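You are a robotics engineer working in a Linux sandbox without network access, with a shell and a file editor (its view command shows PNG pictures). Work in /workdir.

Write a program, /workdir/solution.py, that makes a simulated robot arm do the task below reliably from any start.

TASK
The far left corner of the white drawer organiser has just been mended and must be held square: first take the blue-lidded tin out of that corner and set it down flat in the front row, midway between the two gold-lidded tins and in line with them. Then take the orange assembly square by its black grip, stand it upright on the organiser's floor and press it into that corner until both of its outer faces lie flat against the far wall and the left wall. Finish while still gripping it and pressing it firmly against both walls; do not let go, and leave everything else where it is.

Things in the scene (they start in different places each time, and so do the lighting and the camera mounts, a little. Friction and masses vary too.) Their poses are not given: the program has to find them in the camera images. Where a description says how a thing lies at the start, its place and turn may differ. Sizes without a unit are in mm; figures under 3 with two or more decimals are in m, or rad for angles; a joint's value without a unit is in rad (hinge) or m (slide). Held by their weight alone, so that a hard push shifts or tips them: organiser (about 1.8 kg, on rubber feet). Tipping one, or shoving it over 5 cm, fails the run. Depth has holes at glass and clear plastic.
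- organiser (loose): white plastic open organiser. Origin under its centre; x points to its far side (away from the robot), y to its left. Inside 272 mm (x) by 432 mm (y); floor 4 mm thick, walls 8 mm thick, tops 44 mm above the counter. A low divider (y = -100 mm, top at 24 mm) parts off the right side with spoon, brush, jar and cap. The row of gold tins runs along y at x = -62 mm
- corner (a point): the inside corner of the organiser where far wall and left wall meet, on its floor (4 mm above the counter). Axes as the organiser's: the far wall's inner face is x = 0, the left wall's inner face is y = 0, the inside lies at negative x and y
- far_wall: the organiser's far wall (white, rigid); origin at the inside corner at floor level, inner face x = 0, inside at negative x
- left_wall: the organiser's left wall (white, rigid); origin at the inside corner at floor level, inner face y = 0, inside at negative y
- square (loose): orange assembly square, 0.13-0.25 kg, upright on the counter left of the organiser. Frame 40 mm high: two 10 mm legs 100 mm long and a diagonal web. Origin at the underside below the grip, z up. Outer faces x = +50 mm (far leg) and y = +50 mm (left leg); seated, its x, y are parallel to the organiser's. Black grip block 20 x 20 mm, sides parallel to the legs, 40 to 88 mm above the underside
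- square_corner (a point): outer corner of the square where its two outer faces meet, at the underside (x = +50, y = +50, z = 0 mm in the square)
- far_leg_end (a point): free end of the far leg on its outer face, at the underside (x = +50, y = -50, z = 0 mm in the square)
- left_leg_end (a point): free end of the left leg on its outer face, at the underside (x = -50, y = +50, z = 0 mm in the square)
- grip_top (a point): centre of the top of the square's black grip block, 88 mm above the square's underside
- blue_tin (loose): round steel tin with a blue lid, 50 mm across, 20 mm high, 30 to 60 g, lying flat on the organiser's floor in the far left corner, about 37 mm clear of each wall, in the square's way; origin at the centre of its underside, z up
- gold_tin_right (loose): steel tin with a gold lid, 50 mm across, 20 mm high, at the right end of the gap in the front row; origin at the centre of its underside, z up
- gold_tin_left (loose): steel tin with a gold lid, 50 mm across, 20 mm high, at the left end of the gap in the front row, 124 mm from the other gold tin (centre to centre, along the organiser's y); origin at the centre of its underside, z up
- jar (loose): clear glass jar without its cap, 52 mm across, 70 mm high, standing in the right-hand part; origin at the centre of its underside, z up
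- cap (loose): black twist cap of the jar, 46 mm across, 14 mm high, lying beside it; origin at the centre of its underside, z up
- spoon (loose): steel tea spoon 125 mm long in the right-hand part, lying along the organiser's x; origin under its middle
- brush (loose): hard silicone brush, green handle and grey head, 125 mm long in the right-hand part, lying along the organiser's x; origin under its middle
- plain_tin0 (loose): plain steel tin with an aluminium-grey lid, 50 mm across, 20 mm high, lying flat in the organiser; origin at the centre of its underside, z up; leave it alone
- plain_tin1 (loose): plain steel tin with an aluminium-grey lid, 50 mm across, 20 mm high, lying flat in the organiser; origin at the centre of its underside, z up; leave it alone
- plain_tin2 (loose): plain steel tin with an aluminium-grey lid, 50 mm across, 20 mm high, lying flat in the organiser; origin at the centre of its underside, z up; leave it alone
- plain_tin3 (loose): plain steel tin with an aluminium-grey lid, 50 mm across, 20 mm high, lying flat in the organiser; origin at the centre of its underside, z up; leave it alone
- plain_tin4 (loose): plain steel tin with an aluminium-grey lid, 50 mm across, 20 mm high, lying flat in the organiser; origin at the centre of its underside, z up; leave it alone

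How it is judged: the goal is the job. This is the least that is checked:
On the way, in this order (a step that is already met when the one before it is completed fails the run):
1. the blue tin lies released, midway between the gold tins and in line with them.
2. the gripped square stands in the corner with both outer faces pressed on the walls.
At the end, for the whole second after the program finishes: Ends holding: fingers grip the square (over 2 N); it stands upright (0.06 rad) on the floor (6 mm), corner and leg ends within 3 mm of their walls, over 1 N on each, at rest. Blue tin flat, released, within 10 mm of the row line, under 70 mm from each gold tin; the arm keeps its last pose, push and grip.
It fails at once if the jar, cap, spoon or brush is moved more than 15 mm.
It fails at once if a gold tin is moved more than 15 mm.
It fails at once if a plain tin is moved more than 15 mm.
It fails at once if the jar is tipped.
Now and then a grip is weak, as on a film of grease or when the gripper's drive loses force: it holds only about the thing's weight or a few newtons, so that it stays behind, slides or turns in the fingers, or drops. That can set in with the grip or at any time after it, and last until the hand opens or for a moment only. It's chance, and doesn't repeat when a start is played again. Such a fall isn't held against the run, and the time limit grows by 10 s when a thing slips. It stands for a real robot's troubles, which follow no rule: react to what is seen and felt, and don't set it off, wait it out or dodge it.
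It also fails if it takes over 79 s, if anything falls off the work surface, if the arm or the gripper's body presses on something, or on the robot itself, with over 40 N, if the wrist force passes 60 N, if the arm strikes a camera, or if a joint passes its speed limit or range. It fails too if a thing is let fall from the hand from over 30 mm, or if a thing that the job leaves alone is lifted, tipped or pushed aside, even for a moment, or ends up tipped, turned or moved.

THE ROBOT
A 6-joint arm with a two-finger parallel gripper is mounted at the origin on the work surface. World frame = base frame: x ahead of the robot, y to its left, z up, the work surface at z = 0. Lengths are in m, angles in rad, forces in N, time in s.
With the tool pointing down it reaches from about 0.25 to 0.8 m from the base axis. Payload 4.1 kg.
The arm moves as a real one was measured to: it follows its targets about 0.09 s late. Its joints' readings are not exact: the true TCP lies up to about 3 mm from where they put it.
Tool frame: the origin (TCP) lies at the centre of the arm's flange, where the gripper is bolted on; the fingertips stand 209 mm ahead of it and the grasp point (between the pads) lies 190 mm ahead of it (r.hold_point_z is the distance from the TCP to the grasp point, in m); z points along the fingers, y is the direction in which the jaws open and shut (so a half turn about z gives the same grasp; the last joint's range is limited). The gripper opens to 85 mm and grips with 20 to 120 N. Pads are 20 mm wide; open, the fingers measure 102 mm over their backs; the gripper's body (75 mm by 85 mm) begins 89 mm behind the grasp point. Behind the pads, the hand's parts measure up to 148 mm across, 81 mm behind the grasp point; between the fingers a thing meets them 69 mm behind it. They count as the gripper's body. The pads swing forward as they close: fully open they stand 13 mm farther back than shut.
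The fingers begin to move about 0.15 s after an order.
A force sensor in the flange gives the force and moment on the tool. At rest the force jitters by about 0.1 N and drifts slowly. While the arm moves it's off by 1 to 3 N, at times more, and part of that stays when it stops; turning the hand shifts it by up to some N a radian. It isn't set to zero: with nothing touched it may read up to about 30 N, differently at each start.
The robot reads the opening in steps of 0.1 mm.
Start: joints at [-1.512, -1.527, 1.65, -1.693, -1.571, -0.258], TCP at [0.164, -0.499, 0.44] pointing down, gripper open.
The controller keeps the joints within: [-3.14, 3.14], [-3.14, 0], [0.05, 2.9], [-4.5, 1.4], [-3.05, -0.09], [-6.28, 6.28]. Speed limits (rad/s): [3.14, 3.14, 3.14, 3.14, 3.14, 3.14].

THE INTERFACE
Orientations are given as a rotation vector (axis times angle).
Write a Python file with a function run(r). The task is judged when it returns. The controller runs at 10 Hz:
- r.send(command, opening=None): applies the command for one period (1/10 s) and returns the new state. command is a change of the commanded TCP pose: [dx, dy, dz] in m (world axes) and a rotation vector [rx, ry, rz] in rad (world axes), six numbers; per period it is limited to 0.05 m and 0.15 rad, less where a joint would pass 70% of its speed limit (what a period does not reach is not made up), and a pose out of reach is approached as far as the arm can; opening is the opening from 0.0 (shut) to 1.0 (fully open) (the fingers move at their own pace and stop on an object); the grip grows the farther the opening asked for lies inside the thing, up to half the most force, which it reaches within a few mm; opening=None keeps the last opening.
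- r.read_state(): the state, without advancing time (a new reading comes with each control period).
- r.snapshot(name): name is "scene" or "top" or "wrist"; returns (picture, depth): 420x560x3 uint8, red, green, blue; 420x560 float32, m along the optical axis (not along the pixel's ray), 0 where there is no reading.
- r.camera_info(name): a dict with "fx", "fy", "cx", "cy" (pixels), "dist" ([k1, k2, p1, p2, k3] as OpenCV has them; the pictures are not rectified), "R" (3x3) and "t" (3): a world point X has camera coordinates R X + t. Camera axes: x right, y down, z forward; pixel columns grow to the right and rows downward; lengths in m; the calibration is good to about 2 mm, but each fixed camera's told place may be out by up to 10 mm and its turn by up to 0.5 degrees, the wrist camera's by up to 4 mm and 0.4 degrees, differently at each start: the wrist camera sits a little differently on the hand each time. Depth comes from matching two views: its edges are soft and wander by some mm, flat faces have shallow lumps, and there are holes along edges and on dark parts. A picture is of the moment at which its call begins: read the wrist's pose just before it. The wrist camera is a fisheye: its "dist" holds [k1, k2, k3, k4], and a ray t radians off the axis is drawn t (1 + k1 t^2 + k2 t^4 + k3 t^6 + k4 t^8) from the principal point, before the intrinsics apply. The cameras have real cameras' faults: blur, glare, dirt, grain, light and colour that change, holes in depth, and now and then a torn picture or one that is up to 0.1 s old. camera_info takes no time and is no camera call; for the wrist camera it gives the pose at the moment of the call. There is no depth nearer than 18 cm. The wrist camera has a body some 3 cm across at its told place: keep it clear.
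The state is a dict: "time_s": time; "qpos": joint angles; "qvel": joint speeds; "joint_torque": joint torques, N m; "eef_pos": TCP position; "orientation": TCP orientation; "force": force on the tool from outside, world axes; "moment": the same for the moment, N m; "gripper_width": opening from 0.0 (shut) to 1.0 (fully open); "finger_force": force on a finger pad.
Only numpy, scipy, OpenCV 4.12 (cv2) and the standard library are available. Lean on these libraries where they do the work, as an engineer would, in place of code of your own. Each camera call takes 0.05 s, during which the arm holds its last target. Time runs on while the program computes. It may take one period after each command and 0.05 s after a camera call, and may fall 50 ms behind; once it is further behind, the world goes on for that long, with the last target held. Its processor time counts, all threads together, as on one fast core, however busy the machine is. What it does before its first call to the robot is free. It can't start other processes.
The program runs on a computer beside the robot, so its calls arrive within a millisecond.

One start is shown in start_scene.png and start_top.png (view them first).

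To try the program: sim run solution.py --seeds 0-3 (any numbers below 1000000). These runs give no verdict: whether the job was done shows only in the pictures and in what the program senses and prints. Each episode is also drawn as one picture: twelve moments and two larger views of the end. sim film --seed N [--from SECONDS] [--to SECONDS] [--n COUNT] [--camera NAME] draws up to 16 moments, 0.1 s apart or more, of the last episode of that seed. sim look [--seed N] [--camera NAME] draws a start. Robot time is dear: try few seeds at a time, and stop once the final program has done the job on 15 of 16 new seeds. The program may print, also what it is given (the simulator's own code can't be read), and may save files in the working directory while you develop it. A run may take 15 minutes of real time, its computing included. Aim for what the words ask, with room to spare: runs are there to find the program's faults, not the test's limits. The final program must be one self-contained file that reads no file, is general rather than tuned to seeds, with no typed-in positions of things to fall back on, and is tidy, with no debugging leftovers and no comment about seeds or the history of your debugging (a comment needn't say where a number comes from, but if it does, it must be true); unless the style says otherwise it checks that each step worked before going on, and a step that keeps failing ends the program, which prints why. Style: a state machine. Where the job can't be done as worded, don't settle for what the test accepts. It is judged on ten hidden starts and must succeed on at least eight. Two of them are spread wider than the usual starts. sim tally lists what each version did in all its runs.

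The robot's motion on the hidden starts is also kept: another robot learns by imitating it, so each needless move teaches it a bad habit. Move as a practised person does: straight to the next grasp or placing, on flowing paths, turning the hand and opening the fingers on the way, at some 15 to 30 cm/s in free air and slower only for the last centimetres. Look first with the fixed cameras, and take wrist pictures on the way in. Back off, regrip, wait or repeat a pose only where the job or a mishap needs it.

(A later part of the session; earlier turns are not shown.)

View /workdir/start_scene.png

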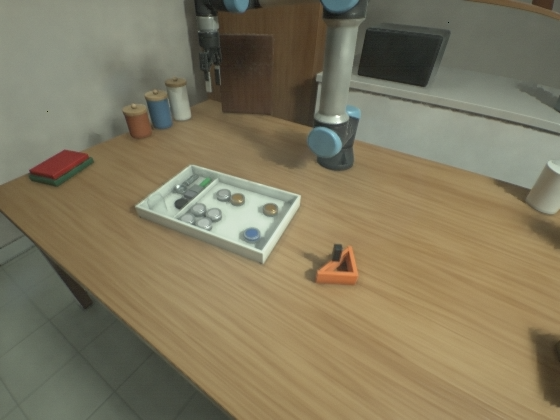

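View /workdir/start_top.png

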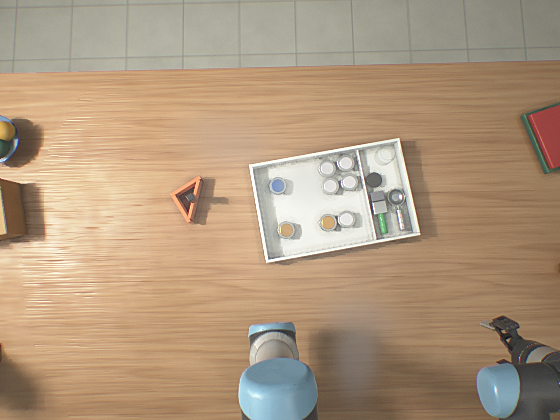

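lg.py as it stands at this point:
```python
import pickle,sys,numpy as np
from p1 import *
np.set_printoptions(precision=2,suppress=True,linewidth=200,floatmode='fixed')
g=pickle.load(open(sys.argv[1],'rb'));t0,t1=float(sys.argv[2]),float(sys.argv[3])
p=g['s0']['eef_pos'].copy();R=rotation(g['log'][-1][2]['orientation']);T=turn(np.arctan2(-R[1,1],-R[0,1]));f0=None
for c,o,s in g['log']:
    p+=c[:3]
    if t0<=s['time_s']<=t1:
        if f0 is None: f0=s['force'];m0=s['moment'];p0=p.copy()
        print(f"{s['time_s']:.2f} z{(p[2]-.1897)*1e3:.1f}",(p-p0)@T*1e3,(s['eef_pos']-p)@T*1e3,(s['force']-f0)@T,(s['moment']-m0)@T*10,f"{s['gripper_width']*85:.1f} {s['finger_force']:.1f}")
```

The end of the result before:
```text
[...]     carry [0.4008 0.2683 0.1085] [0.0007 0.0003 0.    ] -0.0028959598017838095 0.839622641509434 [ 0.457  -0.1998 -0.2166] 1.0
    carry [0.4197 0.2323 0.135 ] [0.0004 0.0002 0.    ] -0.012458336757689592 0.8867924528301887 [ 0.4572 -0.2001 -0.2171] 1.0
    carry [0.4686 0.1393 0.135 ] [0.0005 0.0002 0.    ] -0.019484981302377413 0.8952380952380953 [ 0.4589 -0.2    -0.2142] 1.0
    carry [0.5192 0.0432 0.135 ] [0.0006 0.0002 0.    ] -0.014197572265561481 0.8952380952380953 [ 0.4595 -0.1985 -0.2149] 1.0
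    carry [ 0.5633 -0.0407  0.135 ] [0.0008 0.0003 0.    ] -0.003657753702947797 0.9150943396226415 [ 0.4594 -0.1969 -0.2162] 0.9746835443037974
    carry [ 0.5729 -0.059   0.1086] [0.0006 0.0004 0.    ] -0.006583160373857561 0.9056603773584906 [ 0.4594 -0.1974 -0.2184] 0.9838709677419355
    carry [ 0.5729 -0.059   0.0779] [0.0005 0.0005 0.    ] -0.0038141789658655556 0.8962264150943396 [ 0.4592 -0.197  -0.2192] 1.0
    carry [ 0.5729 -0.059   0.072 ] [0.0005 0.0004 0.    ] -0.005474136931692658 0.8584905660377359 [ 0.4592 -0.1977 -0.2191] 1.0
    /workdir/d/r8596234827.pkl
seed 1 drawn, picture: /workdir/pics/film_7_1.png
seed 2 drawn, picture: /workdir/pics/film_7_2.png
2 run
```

```bash
cd /workdir; python3 lg.py d/r8596234827.pkl 4.3 9.2; python3 lg.py d/r8596234827.pkl 15.2 26
cat > pv.py <<'E'
import pickle,sys,numpy as np,cv2
g=pickle.load(open(sys.argv[1],'rb'));P=g['pics'];idx=[int(a) for a in sys.argv[2].split(',')] if len(sys.argv)>2 else range(len(P))
t=[]
for i in idx:
    im=P[i][3][...,::-1].copy()
    if len(sys.argv)>3: im=cv2.resize(im[170:310,200:387],(560,420),interpolation=cv2.INTER_CUBIC)
    cv2.putText(im,f"{i} t={P[i][2]['time_s']:.2f}",(5,20),0,.7,(0,0,255),2);t.append(im)
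while len(t)%3: t.append(0*t[0])
cv2.imwrite('a.png',np.vstack([np.hstack(t[i:i+3]) for i in range(0,len(t),3)]))
E
python3 pv.py d/r8580901148.pkl 1,2,3,4,5,7,10,11,12
```

View /workdir/a.png

View /workdir/pics/film_7_2.png

```text
4.36 z25.0 [0.00 0.00 0.00] [0.18 0.00 0.80] [0.00 0.00 0.00] [0.00 0.00 0.00] 45.3 61.1
4.46 z25.0 [0.00 0.00 0.00] [ 0.18 -0.02  0.79] [-0.30 -0.06  0.18] [0.13 0.10 0.03] 45.3 61.1
4.56 z25.0 [0.00 0.00 0.00] [ 0.18 -0.01  0.80] [-0.18  0.01  0.11] [-0.09  0.08  0.08] 45.3 61.1
4.71 z27.9 [0.00 0.00 2.88] [ 0.04 -0.00 -1.70] [  1.57  -0.43 -11.83] [-0.44 -5.88  0.08] 45.2 61.4
4.81 z36.5 [-0.46 -0.43 11.46] [ 0.25  0.25 -6.63] [  1.84   0.82 -13.46] [-0.35 -6.12 -0.06] 45.2 61.4
4.91 z45.1 [-3.75 -3.48 20.11] [ 2.40  2.21 -7.21] [  1.54  -0.13 -12.83] [ 0.04 -6.52 -0.07] 45.2 61.4
5.01 z49.5 [-10.23  -9.51  24.46] [ 5.00  4.63 -4.03] [  2.05   0.07 -12.77] [ 0.13 -6.89 -0.12] 45.2 61.4
5.11 z50.0 [-21.04 -19.55  25.00] [ 8.50  7.78 -0.75] [  2.54  -0.42 -12.44] [ 0.15 -6.78 -0.00] 45.2 61.4
5.21 z50.0 [-35.15 -32.67  25.00] [11.30 10.35 -0.03] [  1.63  -0.44 -12.56] [-0.03 -6.76 -0.11] 45.2 61.4
5.31 z50.0 [-49.81 -45.65  25.00] [12.07 10.55  0.01] [  1.41   0.54 -13.24] [-0.38 -6.27 -0.02] 45.2 61.4
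5.41 z50.0 [-65.68 -57.10  25.00] [13.02  9.42  0.04] [  0.74   0.81 -11.86] [-0.65 -6.31 -0.16] 45.2 61.4
5.51 z50.0 [-83.09 -65.99  25.00] [14.23  7.40  0.06] [  0.30  -0.67 -12.32] [-0.69 -6.51 -0.13] 45.2 61.4
5.61 z50.0 [-101.70  -70.52   25.00] [15.23  4.02  0.07] [  1.47  -0.16 -11.91] [-1.00 -6.43 -0.08] 45.2 61.4
5.71 z50.0 [-117.97  -71.00   25.00] [13.67  0.71  0.07] [  2.47  -0.94 -11.76] [-0.97 -5.87  0.20] 45.2 61.4
5.81 z47.4 [-128.47  -71.22   22.43] [9.32 0.19 1.91] [  1.08  -0.11 -12.39] [-0.46 -5.46  0.10] 45.2 61.4
5.91 z40.7 [-134.00  -71.33   15.72] [5.21 0.09 5.18] [  1.28  -0.23 -11.24] [-0.33 -5.53 -0.07] 45.2 61.4
6.01 z32.2 [-135.43  -71.37    7.17] [1.72 0.03 6.85] [  0.90   0.02 -11.84] [-0.45 -5.52 -0.12] 45.2 61.4
6.11 z28.9 [-135.43  -71.37    3.87] [0.14 0.01 3.21] [  1.27   0.06 -12.47] [-0.29 -5.75  0.04] 45.2 61.4
6.21 z27.9 [-135.43  -71.37    2.90] [-0.03 -0.00  1.07] [  1.49  -0.24 -12.19] [-0.34 -6.26 -0.10] 45.2 61.4
6.31 z27.0 [-135.43  -71.37    2.00] [-0.03  0.00  0.71] [  1.78  -0.33 -12.27] [-0.33 -6.16 -0.13] 45.2 61.4
6.41 z26.5 [-135.43  -71.37    1.50] [-0.03 -0.00  0.42] [  1.73  -0.63 -12.34] [-0.30 -6.16  0.07] 45.2 61.4
6.51 z26.0 [-135.43  -71.37    1.00] [-0.02  0.00  0.39] [  1.20  -0.51 -11.89] [-0.31 -6.21  0.01] 45.2 61.4
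6.61 z25.5 [-135.43  -71.37    0.50] [ 0.00 -0.01  0.45] [-0.08 -0.01 -6.25] [ 0.85 -2.22 -0.06] 45.2 61.9
6.71 z25.0 [-135.43  -71.37    0.00] [ 0.14 -0.04  0.83] [-1.76  0.82  3.21] [ 2.71  5.73 -0.04] 45.2 62.7
6.81 z24.5 [-135.43  -71.37   -0.50] [ 0.26 -0.07  1.21] [-3.47  1.38 12.82] [ 4.38 13.13 -0.11] 45.2 63.5
6.91 z24.0 [-135.43  -71.37   -1.00] [ 0.36 -0.10  1.58] [-6.01  2.58 21.83] [ 6.14 20.25 -0.18] 45.2 64.3
7.01 z24.0 [-135.43  -71.37   -1.00] [ 0.45 -0.11  1.52] [-6.67  2.87 26.03] [ 6.92 23.54 -0.35] 45.2 64.6
7.11 z24.0 [-135.43  -71.37   -1.00] [ 0.44 -0.12  1.52] [-6.90  2.71 26.01] [ 6.95 23.73 -0.30] 45.2 64.6
7.21 z24.0 [-135.43  -71.37   -1.00] [ 0.45 -0.11  1.53] [-6.82  2.61 25.88] [ 6.91 23.74 -0.34] 45.2 64.6
7.31 z24.0 [-135.43  -71.37   -1.00] [ 0.44 -0.10  1.52] [-6.88  2.96 26.05] [ 6.79 23.69 -0.19] 45.2 64.6
7.41 z24.0 [-135.43  -71.37   -1.00] [ 0.23 -0.05  0.86] [  1.04  -0.14 -11.34] [-0.21 -5.90  0.07] 51.2 0.0
7.51 z24.0 [-135.43  -71.37   -1.00] [-0.02  0.01  0.09] [  1.28  -0.15 -11.72] [-0.28 -6.17 -0.06] 66.1 0.0
7.61 z24.0 [-135.43  -71.37   -1.00] [-0.01 -0.01  0.02] [  1.51   0.09 -11.17] [-0.29 -6.20 -0.01] 70.0 0.0
7.71 z27.0 [-135.43  -71.37    1.96] [-0.04 -0.00 -2.16] [  1.13  -0.30 -12.34] [-0.36 -6.28 -0.05] 70.0 0.0
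7.81 z35.8 [-135.43  -71.37   10.80] [-0.06 -0.01 -6.77] [  0.76  -0.50 -12.57] [-0.41 -6.25  0.04] 70.0 0.0
7.91 z50.5 [-135.43  -71.37   25.55] [  0.00  -0.02 -11.68] [  0.96  -0.85 -12.41] [-0.40 -6.17  0.24] 70.0 0.0
8.01 z71.2 [-135.43  -71.37   46.20] [  0.12  -0.07 -16.59] [  1.62   0.02 -11.58] [-0.52 -6.26  0.03] 70.0 0.0
8.11 z96.5 [-135.71  -70.31   71.48] [  0.47  -0.84 -20.56] [  2.61  -0.03 -10.95] [-0.47 -6.21  0.09] 70.0 0.0
8.21 z117.2 [-137.13  -64.79   92.19] [  1.40  -4.16 -17.60] [  1.04  -0.74 -11.74] [-1.04 -6.59  0.07] 70.0 0.0
8.31 z132.6 [-139.61  -55.21  107.58] [  2.20  -7.51 -13.22] [  1.37  -0.10 -12.16] [-0.88 -6.55  0.10] 70.0 0.0
8.41 z143.8 [-143.18  -41.45  118.80] [  3.03 -10.91  -9.64] [  2.45  -0.60 -11.22] [-0.76 -6.53 -0.02] 70.0 0.0
8.51 z151.1 [-148.08  -22.51  126.13] [  4.12 -15.02  -6.39] [  1.42  -1.03 -11.70] [-1.04 -6.53 -0.01] 70.0 0.0
8.61 z154.1 [-154.57    2.58  129.10] [  5.49 -19.93  -2.84] [  2.04  -1.34 -12.01] [-1.09 -6.46 -0.04] 70.0 0.0
8.71 z155.6 [-161.52   29.42  130.59] [  6.02 -21.83  -1.35] [  2.11  -0.78 -12.84] [-0.70 -6.31 -0.06] 70.0 0.0
8.81 z157.1 [-168.46   56.25  132.08] [  6.08 -22.06  -1.19] [  1.84  -1.24 -11.17] [-0.53 -6.20 -0.02] 70.0 0.0
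8.91 z158.6 [-175.41   83.09  133.57] [  6.08 -22.07  -1.18] [  0.90  -0.78 -11.49] [-0.58 -6.25  0.08] 70.0 0.0
9.01 z160.1 [-182.36  109.93  135.06] [  6.09 -22.09  -1.22] [  0.03  -0.56 -11.36] [-0.50 -6.24  0.23] 70.0 0.0
9.11 z161.5 [-189.30  136.77  136.55] [  6.08 -22.12  -1.18] [  0.97  -1.02 -11.90] [-0.61 -6.32 -0.02] 70.0 0.0
15.31 z74.8 [0.00 0.00 0.00] [-0.06 -0.00  2.13] [0.00 0.00 0.00] [0.00 0.00 0.00] 17.6 59.6
15.41 z73.9 [ 0.00  0.00 -0.97] [-0.06 -0.01  0.77] [ 0.25 -0.24  0.15] [ 0.02  0.27 -0.03] 17.6 59.6
15.51 z72.9 [ 0.00  0.00 -1.94] [-0.05  0.01  0.59] [-0.66  0.30  0.55] [ 0.07  0.17 -0.09] 17.6 59.6
15.61 z72.0 [ 0.00  0.00 -2.83] [-0.05  0.00  0.56] [-0.62 -0.02  0.44] [ 0.00  0.33 -0.13] 17.6 59.6
15.76 z72.0 [ 0.00  0.00 -2.83] [-0.06  0.01 -0.19] [-0.49 -0.13  0.12] [0.03 0.10 0.02] 17.6 59.6
15.86 z72.0 [ 0.00  0.00 -2.83] [-0.05 -0.01 -0.20] [-0.66 -0.26  0.03] [-0.11  0.19  0.03] 17.6 59.6
15.96 z71.6 [ 0.00  0.00 -3.23] [-0.05 -0.00  0.11] [-0.37  0.04  0.33] [0.18 0.14 0.08] 17.6 59.6
16.06 z71.2 [ 0.00  0.00 -3.63] [-0.05 -0.00  0.15] [-0.60 -0.15  0.51] [0.05 0.18 0.08] 17.6 59.6
16.16 z70.8 [ 0.00  0.00 -4.03] [-0.05  0.00  0.15] [-0.68 -0.17  0.20] [-0.01  0.03  0.01] 17.6 59.6
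16.26 z70.4 [ 0.00  0.00 -4.43] [-0.05 -0.00  0.14] [-0.17 -0.34 -0.34] [0.10 0.09 0.11] 17.6 59.6
16.36 z70.0 [ 0.00  0.00 -4.83] [-0.06 -0.00  0.13] [-0.24 -0.25 -0.10] [ 0.11  0.15 -0.00] 17.6 59.6
16.46 z69.6 [ 0.00  0.00 -5.23] [-0.05 -0.00  0.15] [-0.69 -0.24  1.36] [-0.20  0.68  0.11] 17.6 59.8
16.56 z69.2 [ 0.00  0.00 -5.63] [-0.01  0.02  0.44] [-1.85  0.26  6.88] [ 1.00  6.44 -0.00] 17.6 60.3
16.66 z69.2 [ 0.00  0.00 -5.63] [0.00 0.04 0.40] [-2.19  0.55  8.65] [ 0.92  8.18 -0.06] 17.6 60.5
16.76 z69.2 [ 0.00  0.00 -5.63] [0.00 0.02 0.40] [-2.63  0.05  8.43] [ 0.74  8.30 -0.04] 17.6 60.5
16.86 z69.2 [ 0.00  0.00 -5.63] [-0.00  0.03  0.41] [-2.80 -0.07  8.30] [0.84 8.23 0.03] 17.6 60.5
16.96 z69.2 [ 0.00  0.00 -5.63] [-0.00  0.03  0.40] [-2.82  0.27  8.40] [ 0.82  8.33 -0.15] 17.6 60.5
17.06 z69.5 [ 0.00  0.00 -5.33] [0.00 0.02 0.14] [-1.40 -0.17  6.07] [0.51 5.07 0.01] 17.6 60.4
17.16 z69.8 [ 0.00  0.00 -5.03] [-0.00 -0.01 -0.08] [-0.27 -0.54  2.13] [-0.59  0.25 -0.06] 17.6 59.8
17.26 z70.1 [ 0.00  0.00 -4.73] [-0.04 -0.00 -0.32] [-0.36 -0.19 -0.15] [0.01 0.12 0.02] 17.6 59.5
17.36 z70.4 [ 0.00  0.00 -4.43] [-0.06 -0.01 -0.43] [-0.60 -0.22  0.05] [ 0.16 -0.06 -0.10] 17.6 59.5
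17.46 z70.7 [ 0.00  0.00 -4.13] [-0.05 -0.00 -0.44] [-0.18 -0.29 -0.75] [ 0.03  0.00 -0.09] 17.6 59.5
17.56 z70.7 [ 0.30  0.00 -4.13] [-0.26  0.00 -0.20] [-0.19 -0.26 -0.29] [0.02 0.21 0.02] 17.6 59.5
17.66 z70.7 [ 0.60  0.00 -4.13] [-0.30  0.02 -0.18] [-0.24 -0.46 -0.75] [-0.04  0.05  0.03] 17.6 59.5
17.76 z70.7 [ 0.90  0.00 -4.13] [-0.30  0.02 -0.19] [ 0.12 -0.06 -0.40] [0.25 0.05 0.10] 17.6 59.5
17.86 z70.7 [ 1.20  0.00 -4.13] [-0.30  0.01 -0.19] [-0.59 -0.42 -0.40] [-0.06  0.09  0.01] 17.6 59.5
17.96 z70.7 [ 1.50  0.00 -4.13] [-0.30  0.01 -0.19] [-0.52 -0.55 -0.69] [0.11 0.07 0.06] 17.6 59.5
18.06 z70.7 [ 1.80  0.00 -4.13] [-0.30 -0.00 -0.18] [-0.59 -0.27 -0.48] [ 0.17  0.09 -0.09] 17.6 59.5
18.16 z70.7 [ 2.10  0.00 -4.13] [-0.30  0.01 -0.19] [ 0.11 -0.24 -0.13] [-0.06 -0.06  0.08] 17.6 59.5
18.26 z70.7 [ 2.40  0.00 -4.13] [-0.30 -0.00 -0.18] [-0.01  0.06  0.28] [ 0.17  0.31 -0.10] 17.6 59.5
18.36 z70.7 [ 2.70  0.00 -4.13] [-0.30  0.00 -0.18] [-0.49 -0.18  0.23] [ 0.05  0.27 -0.02] 17.6 59.5
18.46 z70.7 [ 3.00  0.00 -4.13] [-0.30 -0.00 -0.18] [-0.29 -0.11  0.05] [-0.04  0.15 -0.09] 17.6 59.5
18.56 z70.7 [ 3.30  0.00 -4.13] [-0.30 -0.00 -0.18] [-0.62 -0.09 -0.35] [0.12 0.15 0.04] 17.6 59.5
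18.66 z70.7 [ 3.60  0.00 -4.13] [-0.29  0.00 -0.19] [-0.55  0.05 -0.23] [ 0.11  0.05 -0.05] 17.6 59.5
18.76 z70.7 [ 3.90  0.00 -4.13] [-0.30  0.00 -0.18] [-1.05 -0.02 -0.21] [0.12 0.04 0.00] 17.6 59.5
18.86 z70.7 [ 4.20  0.00 -4.13] [-0.30 -0.00 -0.18] [-0.54  0.22 -0.02] [0.04 0.11 0.09] 17.6 59.5
18.96 z70.7 [ 4.50  0.00 -4.13] [-0.30  0.00 -0.17] [-0.60  0.40 -0.13] [0.13 0.15 0.06] 17.6 59.5
19.06 z70.7 [ 4.80  0.00 -4.13] [-0.30  0.00 -0.19] [-0.93  0.12 -0.28] [-0.01  0.05 -0.12] 17.6 59.5
19.16 z70.7 [ 5.10  0.00 -4.13] [-0.30  0.00 -0.18] [-0.97  0.24 -0.53] [ 0.03  0.03 -0.05] 17.6 59.5
19.26 z70.7 [ 5.40  0.00 -4.13] [-0.34 -0.00 -0.23] [-2.13 -0.32 -0.01] [-0.52  4.54  0.41] 17.6 59.6
19.36 z70.7 [ 5.70  0.00 -4.13] [-0.40 -0.00 -0.31] [-3.44 -0.28 -0.04] [-1.20  8.86  0.99] 17.6 59.6
19.46 z70.7 [ 6.00  0.00 -4.13] [-0.48  0.02 -0.38] [-4.63 -0.41  0.36] [-1.53 13.71  1.22] 17.6 59.6
19.56 z70.7 [ 6.30  0.00 -4.13] [-0.55  0.02 -0.48] [-7.03 -0.31  0.68] [-1.32 19.33  1.47] 17.6 59.7
19.66 z70.7 [ 6.30  0.00 -4.13] [-0.41  0.03 -0.55] [-7.96 -0.33  1.35] [-1.19 22.68  1.31] 17.6 59.7
19.76 z70.7 [ 6.30  0.00 -4.13] [-0.39  0.04 -0.56] [-8.17 -0.59  1.75] [-1.20 22.95  1.31] 17.6 59.7
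19.86 z70.7 [ 6.30  0.00 -4.13] [-0.39  0.04 -0.55] [-8.21 -0.69  1.21] [-1.28 22.95  1.48] 17.6 59.7
19.96 z70.7 [ 6.30  0.00 -4.13] [-0.40  0.04 -0.57] [-8.13 -0.26  1.38] [-1.25 22.86  1.45] 17.6 59.7
20.06 z70.7 [ 6.30  0.00 -4.13] [-0.39  0.04 -0.55] [-8.22 -0.42  1.35] [-1.33 22.95  1.46] 17.6 59.7
20.16 z70.7 [ 6.30  0.30 -4.13] [-0.39 -0.19 -0.56] [-8.34 -1.33  1.30] [-3.62 23.21  1.23] 17.6 59.7
20.26 z70.7 [ 6.30  0.60 -4.13] [-0.38 -0.29 -0.57] [-7.89 -2.07  0.85] [-5.25 22.23  1.37] 17.6 59.7
20.36 z70.7 [ 6.30  0.90 -4.13] [-0.38 -0.31 -0.61] [-7.67 -2.14 -0.01] [-5.91 21.11  1.15] 17.6 59.6
20.46 z70.7 [ 6.30  1.20 -4.13] [-0.38 -0.34 -0.61] [-7.66 -2.22  0.22] [-6.94 21.58  1.27] 17.6 59.6
20.56 z70.7 [ 6.30  1.50 -4.13] [-0.37 -0.35 -0.62] [-7.26 -2.36  0.28] [-6.79 21.75  1.22] 17.6 59.6
20.66 z70.7 [ 6.30  1.80 -4.13] [-0.37 -0.35 -0.61] [-7.35 -2.51 -0.03] [-6.89 21.95  1.26] 17.6 59.6
20.76 z70.7 [ 6.30  2.10 -4.13] [-0.37 -0.35 -0.62] [-7.70 -2.58  0.27] [-7.00 21.85  1.31] 17.6 59.6
20.86 z70.7 [ 6.30  2.40 -4.13] [-0.38 -0.36 -0.63] [-7.71 -3.05 -0.10] [-6.98 22.16  1.28] 17.6 59.6
20.96 z70.7 [ 6.30  2.70 -4.13] [-0.38 -0.35 -0.62] [-7.32 -2.89  0.37] [-6.99 22.16  1.33] 17.6 59.6
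21.06 z70.7 [ 6.30  3.00 -4.13] [-0.38 -0.36 -0.61] [-7.53 -2.10  0.17] [-7.06 22.31  1.17] 17.6 59.6
21.16 z70.7 [ 6.30  3.30 -4.13] [-0.38 -0.36 -0.62] [-7.72 -2.33  0.00] [-7.07 22.31  1.30] 17.6 59.6
21.26 z70.7 [ 6.30  3.60 -4.13] [-0.38 -0.36 -0.62] [-7.84 -2.54  0.36] [-7.27 22.53  1.24] 17.6 59.6
21.36 z70.7 [ 6.30  3.90 -4.13] [-0.38 -0.37 -0.62] [-7.99 -2.74  0.69] [-7.22 22.52  1.34] 17.6 59.6
21.46 z70.7 [ 6.30  4.20 -4.13] [-0.39 -0.37 -0.62] [-7.62 -2.69  0.37] [-7.26 22.71  1.23] 17.6 59.6
21.56 z70.7 [ 6.30  4.50 -4.13] [-0.38 -0.36 -0.61] [-7.92 -2.79  0.35] [-7.29 22.88  1.29] 17.6 59.6
21.66 z70.7 [ 6.30  4.80 -4.13] [-0.39 -0.37 -0.62] [-7.53 -2.92  0.68] [-7.31 23.03  1.30] 17.6 59.6
21.76 z70.7 [ 6.30  5.10 -4.13] [-0.39 -0.37 -0.62] [-7.58 -2.63  0.55] [-7.46 23.15  1.31] 17.6 59.6
21.86 z70.7 [ 6.30  5.40 -4.13] [-0.39 -0.37 -0.63] [-7.55 -3.06  0.79] [-7.33 23.28  1.53] 17.6 59.6
21.96 z70.7 [ 6.30  5.70 -4.13] [-0.39 -0.36 -0.62] [-7.48 -3.42  0.62] [-7.55 23.27  1.42] 17.6 59.6
22.06 z70.7 [ 6.30  6.00 -4.13] [-0.39 -0.37 -0.62] [-7.20 -3.46  0.20] [-7.45 23.42  1.49] 17.6 59.6
22.16 z70.7 [ 6.30  6.30 -4.13] [-0.39 -0.37 -0.61] [-7.99 -3.65  0.59] [-7.69 23.50  1.33] 17.6 59.6
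22.26 z70.7 [ 6.30  6.60 -4.13] [-0.39 -0.38 -0.61] [-7.69 -3.37  0.83] [-7.71 23.61  1.42] 17.6 59.6
22.36 z70.7 [ 6.30  6.90 -4.13] [-0.39 -0.37 -0.61] [-7.80 -3.30  0.85] [-7.68 23.75  1.25] 17.6 59.6
22.46 z70.7 [ 6.30  7.20 -4.13] [-0.39 -0.38 -0.62] [-7.91 -3.74  1.10] [-7.78 24.03  1.38] 17.6 59.6
22.56 z70.7 [ 6.30  7.50 -4.13] [-0.39 -0.41 -0.61] [-8.04 -4.70  1.00] [-10.92  24.32   1.65] 17.6 59.7
22.66 z70.7 [ 6.30  7.50 -4.13] [-0.39 -0.28 -0.59] [-8.00 -5.66  0.97] [-13.64  24.36   1.87] 17.6 59.8
22.76 z70.7 [ 6.30  7.50 -4.13] [-0.38 -0.28 -0.58] [-8.18 -5.88  1.19] [-13.61  24.46   1.94] 17.6 59.8
22.86 z70.7 [ 6.30  7.50 -4.13] [-0.39 -0.28 -0.59] [-8.22 -5.59  1.13] [-13.61  24.64   1.94] 17.6 59.8
22.96 z70.7 [ 6.30  7.50 -4.13] [-0.38 -0.27 -0.58] [-8.58 -5.78  0.81] [-13.56  24.56   1.97] 17.6 59.8
23.06 z70.7 [ 6.30  7.50 -4.13] [-0.39 -0.27 -0.58] [-8.30 -6.03  1.17] [-13.41  24.65   1.81] 17.6 59.8
23.16 z70.7 [ 6.30  7.50 -4.13] [-0.38 -0.27 -0.58] [-8.31 -5.75  1.13] [-13.50  24.57   1.84] 17.6 59.8
23.26 z70.7 [ 6.30  7.50 -4.13] [-0.38 -0.28 -0.58] [-8.45 -5.76  1.06] [-13.69  24.46   1.89] 17.6 59.8
23.36 z70.7 [ 6.30  7.50 -4.13] [-0.38 -0.28 -0.58] [-8.09 -5.54  1.08] [-13.67  24.53   1.85] 17.6 59.8
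23.46 z70.7 [ 6.30  7.50 -4.13] [-0.38 -0.29 -0.58] [-8.25 -5.80  1.11] [-13.69  24.56   1.90] 17.6 59.8
23.56 z70.7 [ 6.30  7.50 -4.13] [-0.38 -0.29 -0.58] [-8.05 -6.06  1.11] [-13.55  24.53   1.73] 17.6 59.8
23.66 z70.7 [ 6.30  7.50 -4.13] [-0.38 -0.27 -0.58] [-8.49 -5.91  1.00] [-13.62  24.63   1.98] 17.6 59.8
23.76 z70.7 [ 6.30  7.50 -4.13] [-0.38 -0.28 -0.57] [-8.51 -5.56  1.21] [-13.49  24.59   1.87] 17.6 59.8
23.86 z70.7 [ 6.30  7.50 -4.13] [-0.39 -0.28 -0.58] [-8.44 -5.76  1.13] [-13.47  24.56   1.70] 17.6 59.8
23.96 z70.7 [ 6.30  7.50 -4.13] [-0.38 -0.27 -0.58] [-7.94 -5.72  1.11] [-13.40  24.38   1.98] 17.6 59.8
24.06 z70.7 [ 6.30  7.50 -4.13] [-0.38 -0.29 -0.58] [-8.27 -5.93  1.32] [-13.62  24.58   1.96] 17.6 59.8
```

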